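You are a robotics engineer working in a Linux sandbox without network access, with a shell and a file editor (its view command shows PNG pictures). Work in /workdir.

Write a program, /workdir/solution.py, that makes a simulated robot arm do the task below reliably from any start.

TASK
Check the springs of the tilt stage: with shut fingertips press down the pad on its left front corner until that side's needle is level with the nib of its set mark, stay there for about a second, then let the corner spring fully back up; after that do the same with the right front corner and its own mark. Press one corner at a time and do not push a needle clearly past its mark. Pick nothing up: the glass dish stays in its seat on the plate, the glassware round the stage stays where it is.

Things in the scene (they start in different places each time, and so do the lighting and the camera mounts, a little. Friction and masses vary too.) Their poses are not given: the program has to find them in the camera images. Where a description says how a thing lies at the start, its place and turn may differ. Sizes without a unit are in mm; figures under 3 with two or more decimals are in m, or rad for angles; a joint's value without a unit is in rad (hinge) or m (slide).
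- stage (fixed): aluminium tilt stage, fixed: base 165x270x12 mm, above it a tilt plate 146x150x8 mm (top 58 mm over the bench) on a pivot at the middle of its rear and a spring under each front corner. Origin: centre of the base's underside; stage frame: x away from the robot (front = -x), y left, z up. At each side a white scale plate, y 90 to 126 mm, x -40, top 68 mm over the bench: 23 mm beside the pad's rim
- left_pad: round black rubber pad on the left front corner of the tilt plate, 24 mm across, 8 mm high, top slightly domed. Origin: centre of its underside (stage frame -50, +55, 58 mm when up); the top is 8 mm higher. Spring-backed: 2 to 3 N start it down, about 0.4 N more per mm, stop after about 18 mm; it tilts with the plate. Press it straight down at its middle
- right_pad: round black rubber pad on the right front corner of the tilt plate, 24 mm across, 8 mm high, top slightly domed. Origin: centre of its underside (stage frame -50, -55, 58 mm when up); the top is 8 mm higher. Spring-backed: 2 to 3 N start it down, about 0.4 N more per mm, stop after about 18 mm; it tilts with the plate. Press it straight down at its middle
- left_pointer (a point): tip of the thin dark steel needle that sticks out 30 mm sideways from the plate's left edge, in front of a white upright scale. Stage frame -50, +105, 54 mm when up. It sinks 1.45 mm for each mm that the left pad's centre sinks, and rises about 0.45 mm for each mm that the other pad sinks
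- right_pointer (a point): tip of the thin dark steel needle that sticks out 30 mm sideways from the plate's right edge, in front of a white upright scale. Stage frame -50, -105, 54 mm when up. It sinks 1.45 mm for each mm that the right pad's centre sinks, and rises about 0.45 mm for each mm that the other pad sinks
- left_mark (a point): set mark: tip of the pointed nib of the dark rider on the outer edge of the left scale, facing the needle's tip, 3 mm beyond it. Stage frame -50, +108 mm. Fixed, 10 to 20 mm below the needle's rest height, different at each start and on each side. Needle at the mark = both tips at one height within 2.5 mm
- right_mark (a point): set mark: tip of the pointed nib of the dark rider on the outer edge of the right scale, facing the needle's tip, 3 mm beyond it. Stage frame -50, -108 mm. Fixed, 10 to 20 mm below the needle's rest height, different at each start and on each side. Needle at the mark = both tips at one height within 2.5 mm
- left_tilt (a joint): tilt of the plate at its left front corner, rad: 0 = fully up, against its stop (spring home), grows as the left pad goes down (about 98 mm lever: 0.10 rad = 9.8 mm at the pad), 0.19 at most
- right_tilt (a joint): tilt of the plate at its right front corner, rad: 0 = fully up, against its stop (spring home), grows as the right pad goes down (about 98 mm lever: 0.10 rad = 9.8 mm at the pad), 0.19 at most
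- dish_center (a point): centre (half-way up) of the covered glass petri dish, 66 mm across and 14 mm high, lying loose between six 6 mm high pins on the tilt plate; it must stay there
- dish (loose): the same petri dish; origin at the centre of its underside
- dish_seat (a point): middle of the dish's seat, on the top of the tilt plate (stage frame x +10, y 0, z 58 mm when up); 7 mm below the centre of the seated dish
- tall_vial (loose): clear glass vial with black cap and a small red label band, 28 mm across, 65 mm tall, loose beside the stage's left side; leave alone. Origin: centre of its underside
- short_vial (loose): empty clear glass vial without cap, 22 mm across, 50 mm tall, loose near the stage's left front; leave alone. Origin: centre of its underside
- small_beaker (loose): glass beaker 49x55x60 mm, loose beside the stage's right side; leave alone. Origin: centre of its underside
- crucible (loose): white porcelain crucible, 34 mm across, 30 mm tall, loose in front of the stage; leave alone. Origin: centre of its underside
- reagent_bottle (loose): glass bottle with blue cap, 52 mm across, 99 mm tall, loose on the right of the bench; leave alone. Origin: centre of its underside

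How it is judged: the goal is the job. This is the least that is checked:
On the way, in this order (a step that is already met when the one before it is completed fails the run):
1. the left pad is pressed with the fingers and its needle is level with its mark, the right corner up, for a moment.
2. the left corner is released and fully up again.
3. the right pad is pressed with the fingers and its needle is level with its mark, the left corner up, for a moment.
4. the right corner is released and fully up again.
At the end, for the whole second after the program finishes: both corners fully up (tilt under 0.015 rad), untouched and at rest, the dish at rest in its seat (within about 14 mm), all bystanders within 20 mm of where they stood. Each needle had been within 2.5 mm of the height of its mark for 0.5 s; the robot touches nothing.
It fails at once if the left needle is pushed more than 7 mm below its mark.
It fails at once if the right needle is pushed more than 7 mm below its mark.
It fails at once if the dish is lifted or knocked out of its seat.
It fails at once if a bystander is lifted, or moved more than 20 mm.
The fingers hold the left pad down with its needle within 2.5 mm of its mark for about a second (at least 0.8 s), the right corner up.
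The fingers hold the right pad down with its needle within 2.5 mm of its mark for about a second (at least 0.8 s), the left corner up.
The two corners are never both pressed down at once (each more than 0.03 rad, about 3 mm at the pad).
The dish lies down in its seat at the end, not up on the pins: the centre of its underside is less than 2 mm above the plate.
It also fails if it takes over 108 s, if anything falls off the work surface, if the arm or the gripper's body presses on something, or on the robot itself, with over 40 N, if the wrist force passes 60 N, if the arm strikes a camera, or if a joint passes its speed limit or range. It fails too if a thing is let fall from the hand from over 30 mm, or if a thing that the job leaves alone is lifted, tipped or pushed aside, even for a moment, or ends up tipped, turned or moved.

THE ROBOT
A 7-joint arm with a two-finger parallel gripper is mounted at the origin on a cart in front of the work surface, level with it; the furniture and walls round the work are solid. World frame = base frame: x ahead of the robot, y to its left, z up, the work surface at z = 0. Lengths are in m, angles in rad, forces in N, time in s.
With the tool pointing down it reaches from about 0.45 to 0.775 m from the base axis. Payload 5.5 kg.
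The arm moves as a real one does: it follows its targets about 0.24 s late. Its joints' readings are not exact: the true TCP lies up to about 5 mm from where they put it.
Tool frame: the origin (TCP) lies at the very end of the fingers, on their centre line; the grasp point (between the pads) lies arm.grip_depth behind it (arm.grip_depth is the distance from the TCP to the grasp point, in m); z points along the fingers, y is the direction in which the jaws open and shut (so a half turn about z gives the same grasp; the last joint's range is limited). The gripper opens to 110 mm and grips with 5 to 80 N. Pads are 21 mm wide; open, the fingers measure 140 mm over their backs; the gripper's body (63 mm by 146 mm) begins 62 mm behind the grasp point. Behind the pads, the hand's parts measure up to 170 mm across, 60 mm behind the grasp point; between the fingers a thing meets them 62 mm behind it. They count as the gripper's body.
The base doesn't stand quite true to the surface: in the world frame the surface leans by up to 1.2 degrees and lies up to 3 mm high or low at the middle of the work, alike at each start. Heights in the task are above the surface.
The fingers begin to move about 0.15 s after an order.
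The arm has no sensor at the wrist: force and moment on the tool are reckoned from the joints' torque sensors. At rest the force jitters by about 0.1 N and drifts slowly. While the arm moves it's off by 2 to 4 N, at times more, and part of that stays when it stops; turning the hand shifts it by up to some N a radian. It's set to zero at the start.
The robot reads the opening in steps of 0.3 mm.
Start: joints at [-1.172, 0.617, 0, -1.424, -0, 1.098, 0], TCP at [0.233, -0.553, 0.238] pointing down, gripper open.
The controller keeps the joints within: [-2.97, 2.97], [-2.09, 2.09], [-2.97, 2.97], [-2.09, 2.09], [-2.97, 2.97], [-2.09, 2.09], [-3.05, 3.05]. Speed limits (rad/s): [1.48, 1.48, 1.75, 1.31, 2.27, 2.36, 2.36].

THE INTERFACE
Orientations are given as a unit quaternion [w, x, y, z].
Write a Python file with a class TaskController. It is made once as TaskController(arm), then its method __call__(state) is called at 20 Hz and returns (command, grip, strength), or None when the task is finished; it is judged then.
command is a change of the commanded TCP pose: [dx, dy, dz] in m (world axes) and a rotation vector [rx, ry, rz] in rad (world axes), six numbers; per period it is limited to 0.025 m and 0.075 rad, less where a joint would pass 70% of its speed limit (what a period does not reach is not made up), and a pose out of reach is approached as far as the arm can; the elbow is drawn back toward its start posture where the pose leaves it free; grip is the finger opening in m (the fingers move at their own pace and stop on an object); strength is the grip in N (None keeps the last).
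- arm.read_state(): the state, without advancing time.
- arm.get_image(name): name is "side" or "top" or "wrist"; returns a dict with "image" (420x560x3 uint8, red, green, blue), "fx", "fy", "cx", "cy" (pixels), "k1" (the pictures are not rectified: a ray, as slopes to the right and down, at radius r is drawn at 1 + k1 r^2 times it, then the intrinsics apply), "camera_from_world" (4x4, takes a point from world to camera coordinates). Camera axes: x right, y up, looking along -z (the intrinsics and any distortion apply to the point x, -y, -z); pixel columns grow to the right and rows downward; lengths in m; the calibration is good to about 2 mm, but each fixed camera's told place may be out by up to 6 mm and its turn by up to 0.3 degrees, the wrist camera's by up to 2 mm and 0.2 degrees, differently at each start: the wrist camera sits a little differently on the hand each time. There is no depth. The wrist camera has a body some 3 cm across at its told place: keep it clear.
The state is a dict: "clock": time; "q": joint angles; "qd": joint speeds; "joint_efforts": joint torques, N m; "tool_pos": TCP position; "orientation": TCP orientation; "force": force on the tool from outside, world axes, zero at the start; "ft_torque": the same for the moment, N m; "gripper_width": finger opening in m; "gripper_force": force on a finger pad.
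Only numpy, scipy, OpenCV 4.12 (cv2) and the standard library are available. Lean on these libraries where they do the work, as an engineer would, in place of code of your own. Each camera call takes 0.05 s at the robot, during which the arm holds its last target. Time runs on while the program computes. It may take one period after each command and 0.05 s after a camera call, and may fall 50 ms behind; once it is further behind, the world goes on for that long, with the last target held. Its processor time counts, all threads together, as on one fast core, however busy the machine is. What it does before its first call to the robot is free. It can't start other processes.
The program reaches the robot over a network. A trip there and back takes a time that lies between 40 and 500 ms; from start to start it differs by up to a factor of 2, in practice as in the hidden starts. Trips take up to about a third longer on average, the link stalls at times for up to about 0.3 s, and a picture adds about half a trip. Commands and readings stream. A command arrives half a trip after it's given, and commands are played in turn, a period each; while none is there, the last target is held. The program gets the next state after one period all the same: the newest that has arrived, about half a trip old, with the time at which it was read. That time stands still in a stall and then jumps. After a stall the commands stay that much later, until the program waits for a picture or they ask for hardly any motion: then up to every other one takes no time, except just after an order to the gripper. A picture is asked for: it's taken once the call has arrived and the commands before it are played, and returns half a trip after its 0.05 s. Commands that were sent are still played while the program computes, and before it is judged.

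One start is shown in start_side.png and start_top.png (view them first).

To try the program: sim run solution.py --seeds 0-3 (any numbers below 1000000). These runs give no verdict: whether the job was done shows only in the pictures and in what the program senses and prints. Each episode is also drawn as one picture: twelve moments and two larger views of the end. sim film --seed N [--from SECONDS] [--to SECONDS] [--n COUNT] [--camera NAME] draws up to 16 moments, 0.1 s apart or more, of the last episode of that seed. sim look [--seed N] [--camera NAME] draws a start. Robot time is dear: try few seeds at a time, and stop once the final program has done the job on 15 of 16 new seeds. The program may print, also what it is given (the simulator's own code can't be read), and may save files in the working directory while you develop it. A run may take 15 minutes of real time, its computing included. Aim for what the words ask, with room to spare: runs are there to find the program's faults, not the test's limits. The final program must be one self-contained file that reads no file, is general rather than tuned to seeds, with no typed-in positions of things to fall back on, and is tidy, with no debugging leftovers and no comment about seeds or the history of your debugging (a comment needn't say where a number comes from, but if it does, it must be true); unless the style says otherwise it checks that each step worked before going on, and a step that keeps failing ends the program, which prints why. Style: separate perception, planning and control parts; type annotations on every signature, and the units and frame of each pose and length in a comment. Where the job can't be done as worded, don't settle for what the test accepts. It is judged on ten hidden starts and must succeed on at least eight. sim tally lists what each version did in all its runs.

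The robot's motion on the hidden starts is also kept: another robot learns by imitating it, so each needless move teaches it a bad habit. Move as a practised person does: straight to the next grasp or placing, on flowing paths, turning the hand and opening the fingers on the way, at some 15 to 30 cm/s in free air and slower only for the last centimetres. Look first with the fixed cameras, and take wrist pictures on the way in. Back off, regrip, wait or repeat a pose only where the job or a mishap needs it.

View /workdir/start_side.png

View /workdir/start_top.png

```bash
cd /workdir; ls -la; sim --help; sim run --help; sim look --help; sim film --help; nproc; python3 -c "import cv2,scipy,numpy;print(cv2.__version__,scipy.__version__,numpy.__version__)"
```

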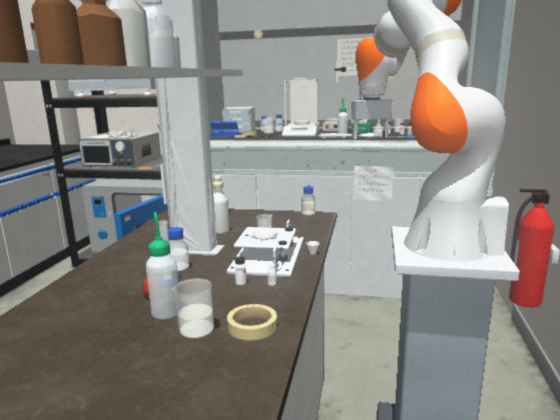

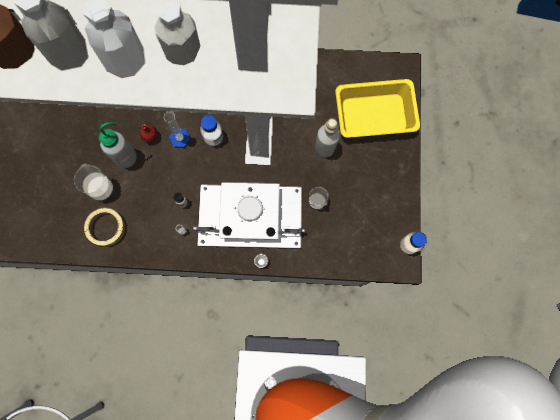

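```text
total 676
drwxr-xr-x  3 agent agent   4096 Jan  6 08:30 .
drwxr-xr-x 23 root  root    4096 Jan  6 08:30 ..
drwxr-xr-x  2 agent agent   4096 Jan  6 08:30 pics
-rw-r--r--  1 agent agent 350090 Jan  1  1970 start_side.png
-rw-r--r--  1 agent agent 324084 Jan  1  1970 start_top.png
usage: sim [-h] {run,look,film,tally} ...

positional arguments:
  {run,look,film,tally}

options:
  -h, --help            show this help message and exit
usage: sim run [-h] [--seeds SEEDS] [--film] program

positional arguments:
  program

options:
  -h, --help     show this help message and exit
  --seeds SEEDS
  --film
usage: sim look [-h] [--seed SEED] [--camera CAMERA]

options:
  -h, --help       show this help message and exit
  --seed SEED
  --camera CAMERA
usage: sim film [-h] [--seed SEED] [--from START] [--to STOP] [--n N]
                [--camera CAMERA]

options:
  -h, --help       show this help message and exit
  --seed SEED
  --from START
  --to STOP
  --n N
  --camera CAMERA
4
4.12.0 1.16.1 2.3.5
```

```bash
cd /workdir; mkdir -p d; cat > probe.py <<'E'
import numpy as np, pickle, time, os
class TaskController:
    def __init__(s, arm):
        s.arm=arm; s.n=0
        print([a for a in dir(arm) if not a.startswith('_')], arm.grip_depth)
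    def __call__(s, st):
        if s.n==0:
            d={k:s.arm.get_image(k) for k in ('top','side','wrist')}
            d['st']=st
            np.set_printoptions(precision=4,suppress=True)
            print(st)
            for k in ('top','side','wrist'):
                print(k,{a:b for a,b in d[k].items() if a!='image'}); print(np.linalg.inv(d[k]['camera_from_world']))
            pickle.dump(d,open('/workdir/d/p_%d.pkl'%int(time.time()*1000),'wb'))
        s.n+=1
        print(st['clock'])
        if s.n>3: return None
        return np.zeros(6),0.11,None
E
sim run probe.py --seeds 0; ls d pics; sim look --seed 1; sim look --seed 2 --camera top; sim tally
```

```text
seed 0: ran (3.24 s)
  peaks (forces smoothed over 0.04 s; joint_speed as a share of its limit): {'wrist_N': 0.03, 'joint_speed': 0.0}
  printed:
    ['MotionError', 'get_image', 'grip_depth', 'read_state'] 0.0125
    {'clock': 0.0, 'q': array([-1.172 ,  0.6173,  0.    , -1.4244,  0.    ,  1.0983,  0.    ]), 'qd': array([-0.0039, -0.0016, -0.0031, -0.0002,  0.0016,  0.0059,  0.0006]), 'joint_efforts': array([  0.7451, -60.311 ,  -0.1112,  24.7045,  -0.5985,  -0.0127,
             0.0096]), 'tool_pos': array([ 0.233 , -0.5529,  0.2375]), 'orientation': array([ 0.0007,  0.553 ,  0.8332, -0.0004]), 'force': array([0., 0., 0.]), 'ft_torque': array([-0.0033, -0.0022, -0.005 ]), 'gripper_force': 0.0, 'gripper_width': 0.110561}
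    top {'fx': 522.039173013604, 'fy': 522.039173013604, 'cx': 274.80154756474553, 'cy': 210.3538147632541, 'k1': 0.03780616569815629, 'camera_from_world': array([[-0.0046, -1.    ,  0.0072,  0.0899],
           [ 0.9821, -0.0032,  0.1884, -0.4968],
           [-0.1884,  0.0079,  0.9821, -1.289 ],
           [ 0.    ,  0.    ,  0.    ,  1.    ]])}
    [[-0.0046  0.9821 -0.1884  0.2456]
     [-1.     -0.0032  0.0079  0.0985]
     [ 0.0072  0.1884  0.9821  1.3588]
     [ 0.      0.      0.      1.    ]]
    side {'fx': 457.7386376003583, 'fy': 457.7386376003583, 'cx': 274.87335777133177, 'cy': 217.8456796681804, 'k1': 0.002628865815414802, 'camera_from_world': array([[-0.9804, -0.197 , -0.0018,  0.4773],
           [ 0.054 , -0.2774,  0.9592, -0.0729],
           [-0.1895,  0.9403,  0.2826, -1.3208],
           [ 0.    ,  0.    ,  0.    ,  1.    ]])}
    [[-0.9804  0.054  -0.1895  0.2217]
     [-0.197  -0.2774  0.9403  1.3158]
     [-0.0018  0.9592  0.2826  0.4441]
     [ 0.      0.      0.      1.    ]]
    wrist {'fx': 419.88603557261075, 'fy': 419.88603557261075, 'cx': 282.21770957048415, 'cy': 212.74622772679658, 'k1': -0.027113549970484485, 'camera_from_world': array([[-0.9215, -0.3883, -0.0011, -0.0124],
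           [ 0.3755, -0.8905, -0.257 , -0.5474],
           [ 0.0989, -0.2373,  0.9664, -0.5343],
           [ 0.    ,  0.    ,  0.    ,  1.    ]])}
    [[-0.9215  0.3755  0.0989  0.247 ]
     [-0.3883 -0.8905 -0.2373 -0.619 ]
     [-0.0011 -0.257   0.9664  0.3757]
     [ 0.      0.      0.      1.    ]]
    0.0
    1.5167
    1.5667
    1.5917
seed 0 drawn, picture: /workdir/pics/film_1_0.png
1 run
d:
p_1799224400417.pkl

pics:
film_1_0.png
picture: /workdir/pics/look_1.png
picture: /workdir/pics/look_2.png
version 1, probe.py: 1 runs, on seeds 0; peak wrist force 0 N, highest fall 0 mm, largest shift of a thing to be left alone 0 mm
The program as it stands hasn't run.
```

```bash
cd /workdir; python3 -c "
import pickle,glob,cv2,numpy as np
d=pickle.load(open(glob.glob('d/p_*')[0],'rb'))
t=d['top']['image'][150:290,160:350];s=d['side']['image'][190:310,190:350]
cv2.imwrite('d/a.png',np.vstack([cv2.resize(t,(1140,840),interpolation=cv2.INTER_CUBIC),cv2.resize(s,(1140,855),interpolation=cv2.INTER_CUBIC)])[:,:,::-1])
cv2.imwrite('d/w.png',d['wrist']['image'][:,:,::-1])
"
```

View /workdir/d/a.png

View /workdir/d/w.png

View /workdir/pics/look_1.png

View /workdir/pics/look_2.png

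View /workdir/pics/film_1_0.png

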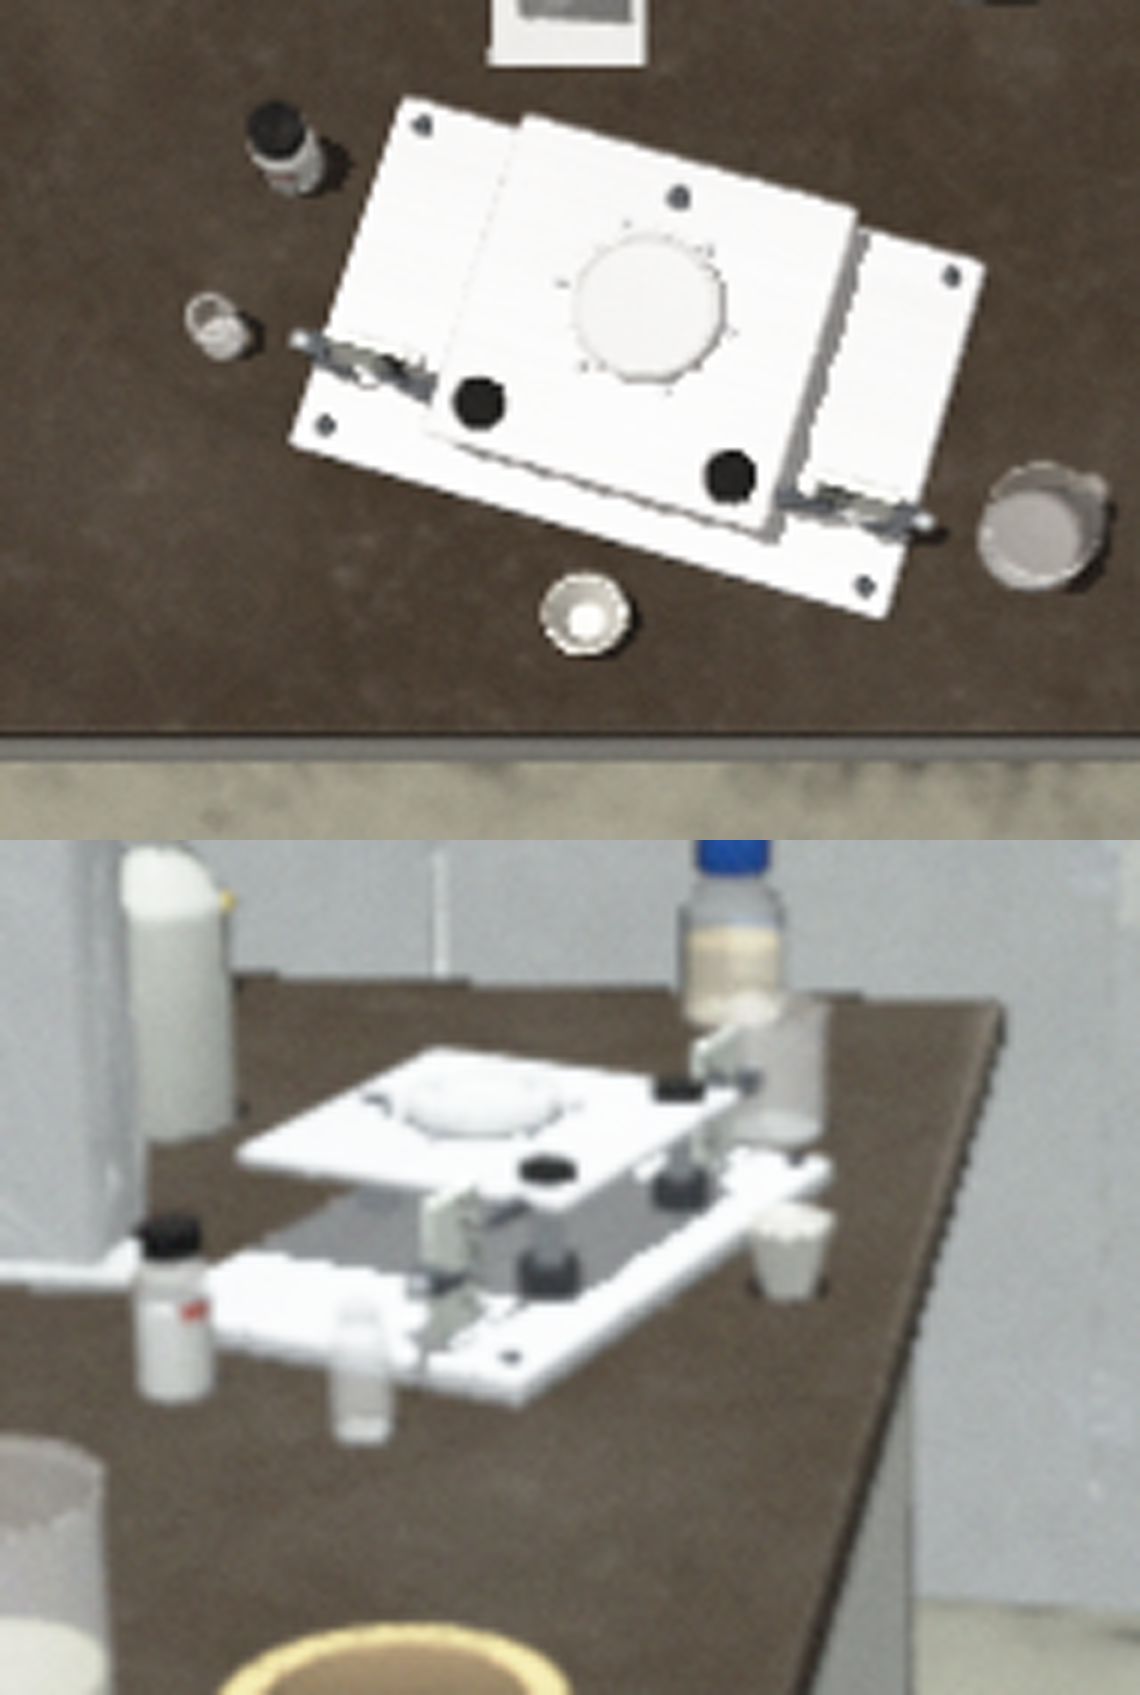

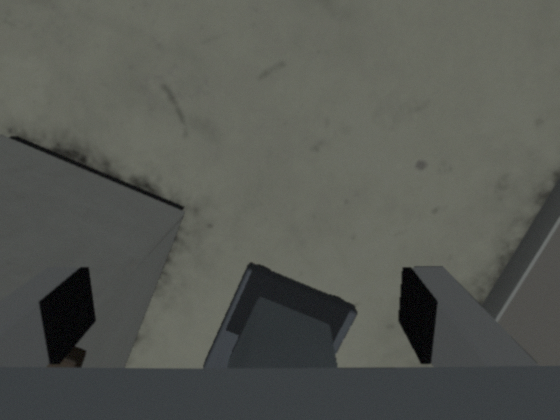

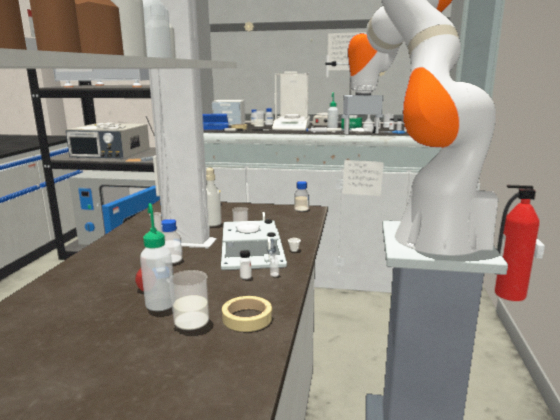

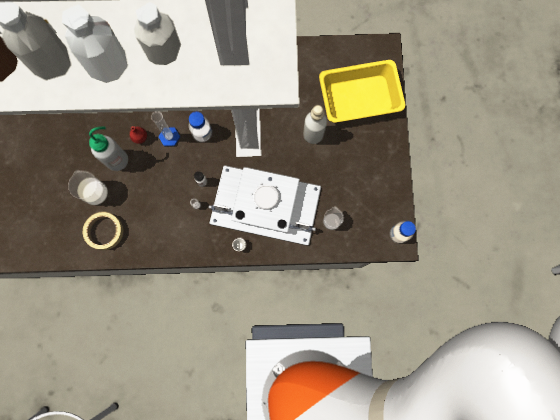

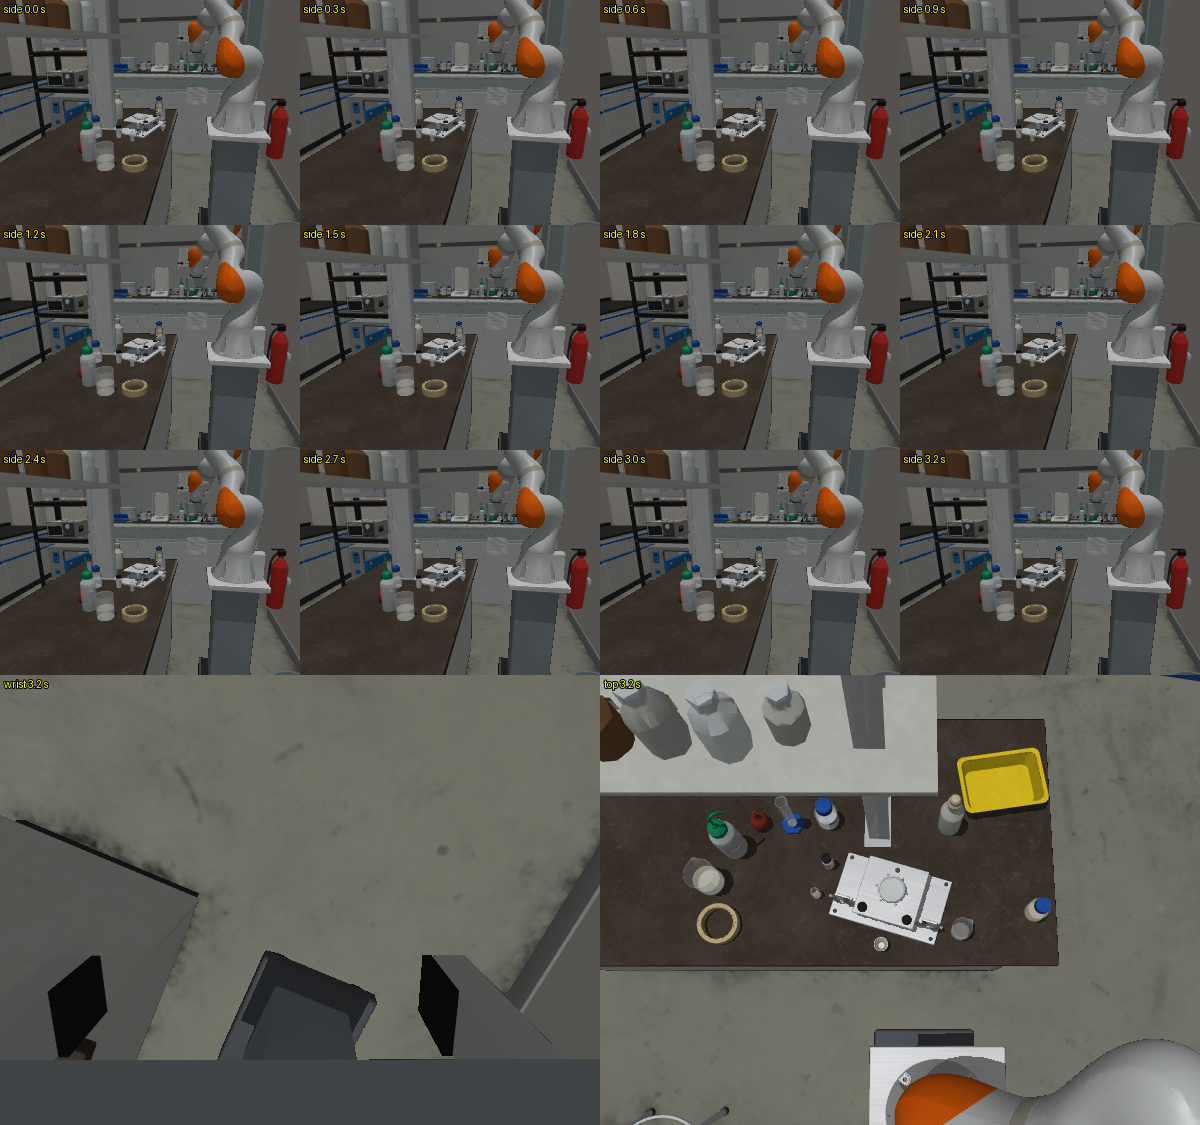

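```bash
cd /workdir; cat > probe.py <<'E'
import numpy as np, pickle, time, cv2
from scipy.spatial.transform import Rotation as R
def ray(c,uv):
    K=np.array([[c['fx'],0,c['cx']],[0,c['fy'],c['cy']],[0,0,1]])
    n=cv2.undistortPoints(np.array(uv,float).reshape(-1,1,2),K,np.array([c['k1'],0,0,0])).reshape(-1,2)
    T=np.linalg.inv(c['camera_from_world'])
    return T[:3,3],np.c_[n[:,0],-n[:,1],-np.ones(len(n))]@T[:3,:3].T
def pads(c):
    g=cv2.cvtColor(c['image'],cv2.COLOR_RGB2GRAY)
    n,l,s,ce=cv2.connectedComponentsWithStats((g<70).astype(np.uint8))
    P=[]
    for i in range(1,n):
        if 40<s[i,4]<110 and abs(s[i,2]-s[i,3])<3 and s[i,4]>.65*s[i,2]*s[i,3]:
            o,d=ray(c,ce[i]);P.append(o+d[0]*(0.064-o[2])/d[0,2])
    b=min(((abs(np.linalg.norm(a-b)-.11),i,j) for i,a in enumerate(P) for j,b in enumerate(P) if a[1]>b[1]))
    return P[b[1]],P[b[2]]
def rot(h): return R.from_euler('z',h)*R.from_euler('x',np.pi)
class TaskController:
    def __init__(s, arm):
        s.arm=arm; s.g=s.run(); s.log=[]; s.im=[]
    def __call__(s, st):
        s.st=st
        c=next(s.g,None)
        if c is None:
            pickle.dump((s.log,s.im),open('/workdir/d/e_%d.pkl'%int(time.time()*1000),'wb')); return None
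        s.log.append((st,s.p.copy(),s.h))
        return c,0.0,20
    def move(s,p,h,T):
        p0=s.p.copy();h0=s.h;n=int(T*20)
        a=np.array([np.hypot(*p0[:2]),np.arctan2(p0[1],p0[0]),p0[2]]);b=np.array([np.hypot(*p[:2]),np.arctan2(p[1],p[0]),p[2]])
        for i in range(1,n+1):
            u=.5-.5*np.cos(np.pi*i/n); c=a+(b-a)*u
            q=np.array([c[0]*np.cos(c[1]),c[0]*np.sin(c[1]),c[2]]);hh=h0+(h-h0)*u
            d=np.r_[q-s.p,0,0,hh-s.h];s.p=q;s.h=hh
            yield d
    def shot(s,n=10):
        for i in range(n): yield np.zeros(6)
        c=s.arm.get_image('wrist'); yield np.zeros(6)
        s.im.append((c,s.st)); print(len(s.im)-1,s.st['clock'],s.p,s.st['tool_pos'],s.st['q'],s.st['force'])
    def run(s):
        np.set_printoptions(precision=4,suppress=True,linewidth=200)
        s.p=np.array(s.st['tool_pos']);m=R.from_quat(s.st['orientation'],scalar_first=True).as_matrix();s.h=np.arctan2(m[1,0],m[0,0])
        L,Rr=pads(s.arm.get_image('top'));print(L,Rr)
        up=np.array([0,0,1.])
        az=np.arctan2(L[1],L[0]); h=az+np.radians(14)
        yield from s.move(L+.12*up,h+.5,4); yield from s.shot()
        yield from s.move(L+.06*up,h,1); yield from s.shot()
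        yield from s.move(L+.02*up,h,1); yield from s.shot()
        yield from s.move(L-.004*up,h,2); yield from s.shot()
        yield from s.move(L+.02*up,h,1); yield from s.shot()
        yield from s.move(L+.02*up,h+.4,1); yield from s.shot()
        yield from s.move(Rr+.02*up,h,1.5); yield from s.shot()
        yield from s.move(Rr-.004*up,h,2); yield from s.shot()
        yield from s.move(Rr+.04*up,h,1); yield from s.shot()
E
sim run probe.py --seeds 0; python3 -c "
import pickle,glob,cv2,numpy as np
l,im=pickle.load(open(sorted(glob.glob('d/e_*'))[-1],'rb'))
I=[c['image'] for c,s in im]
cv2.imwrite('d/a.png',np.vstack([np.hstack(I[i:i+3]) for i in (0,3,6)])[:,:,::-1])
"
```

View /workdir/d/a.png

```text
seed 0: stopped at 3.66 s: the arm or the gripper's body pressed on something with over 40 N (arm wrist2 on reagent_rack_c0) (3.66 s)
  peaks (forces smoothed over 0.04 s; joint_speed as a share of its limit): {'wrist_N': 5.21, 'joint_speed': 0.41}
  printed:
    [0.4785 0.1768 0.064 ] [0.4469 0.0715 0.064 ]
seed 0 drawn, picture: /workdir/pics/film_2_0.png
1 run
Traceback (most recent call last):
  File "<string>", line 3, in <module>
    l,im=pickle.load(open(sorted(glob.glob('d/e_*'))[-1],'rb'))
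                          ~~~~~~~~~~~~~~~~~~~~~~~~~~^^^^
IndexError: list index out of range
```

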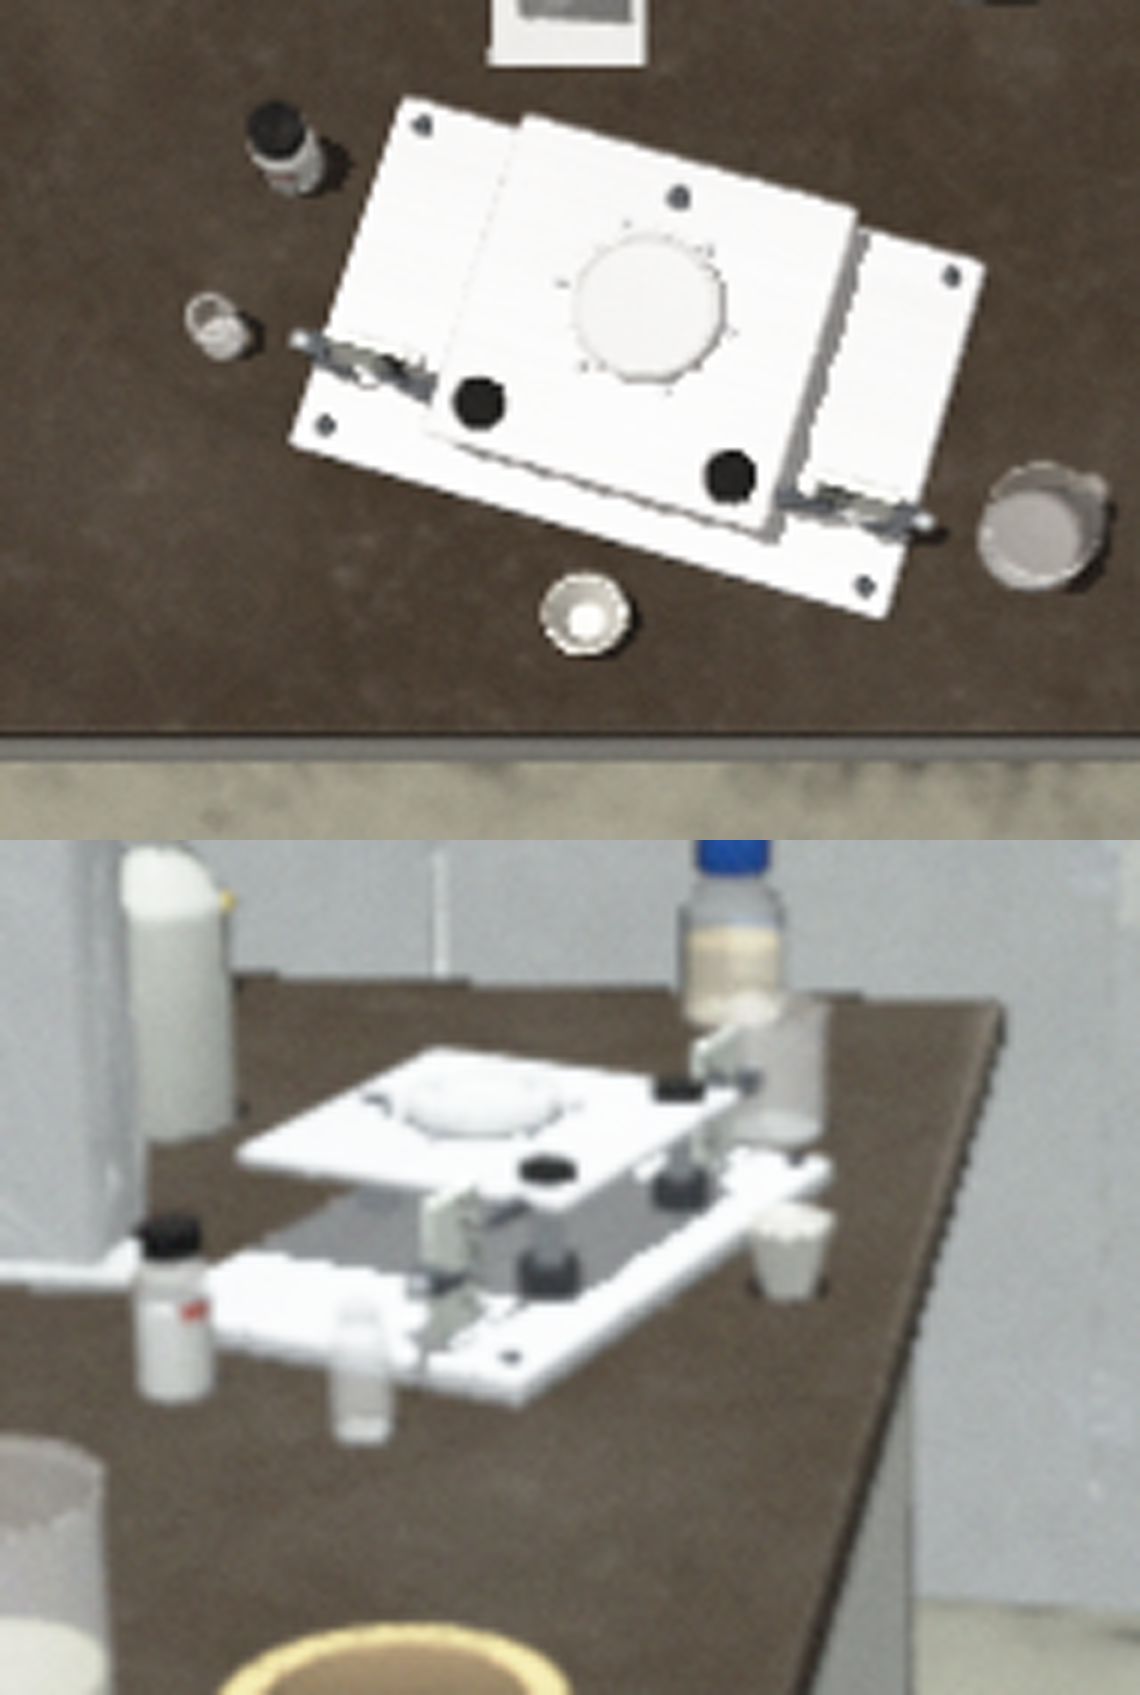

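View /workdir/pics/film_2_0.png

```bash
cd /workdir; python3 -c "
import pickle,glob,cv2,numpy as np
d=pickle.load(open(glob.glob('d/p_*')[0],'rb'))
cv2.imwrite('d/a.png',cv2.resize(np.vstack([d['top']['image'],d['side']['image']]),None,fx=2,fy=2)[:,:,::-1])
"
```

View /workdir/d/a.png

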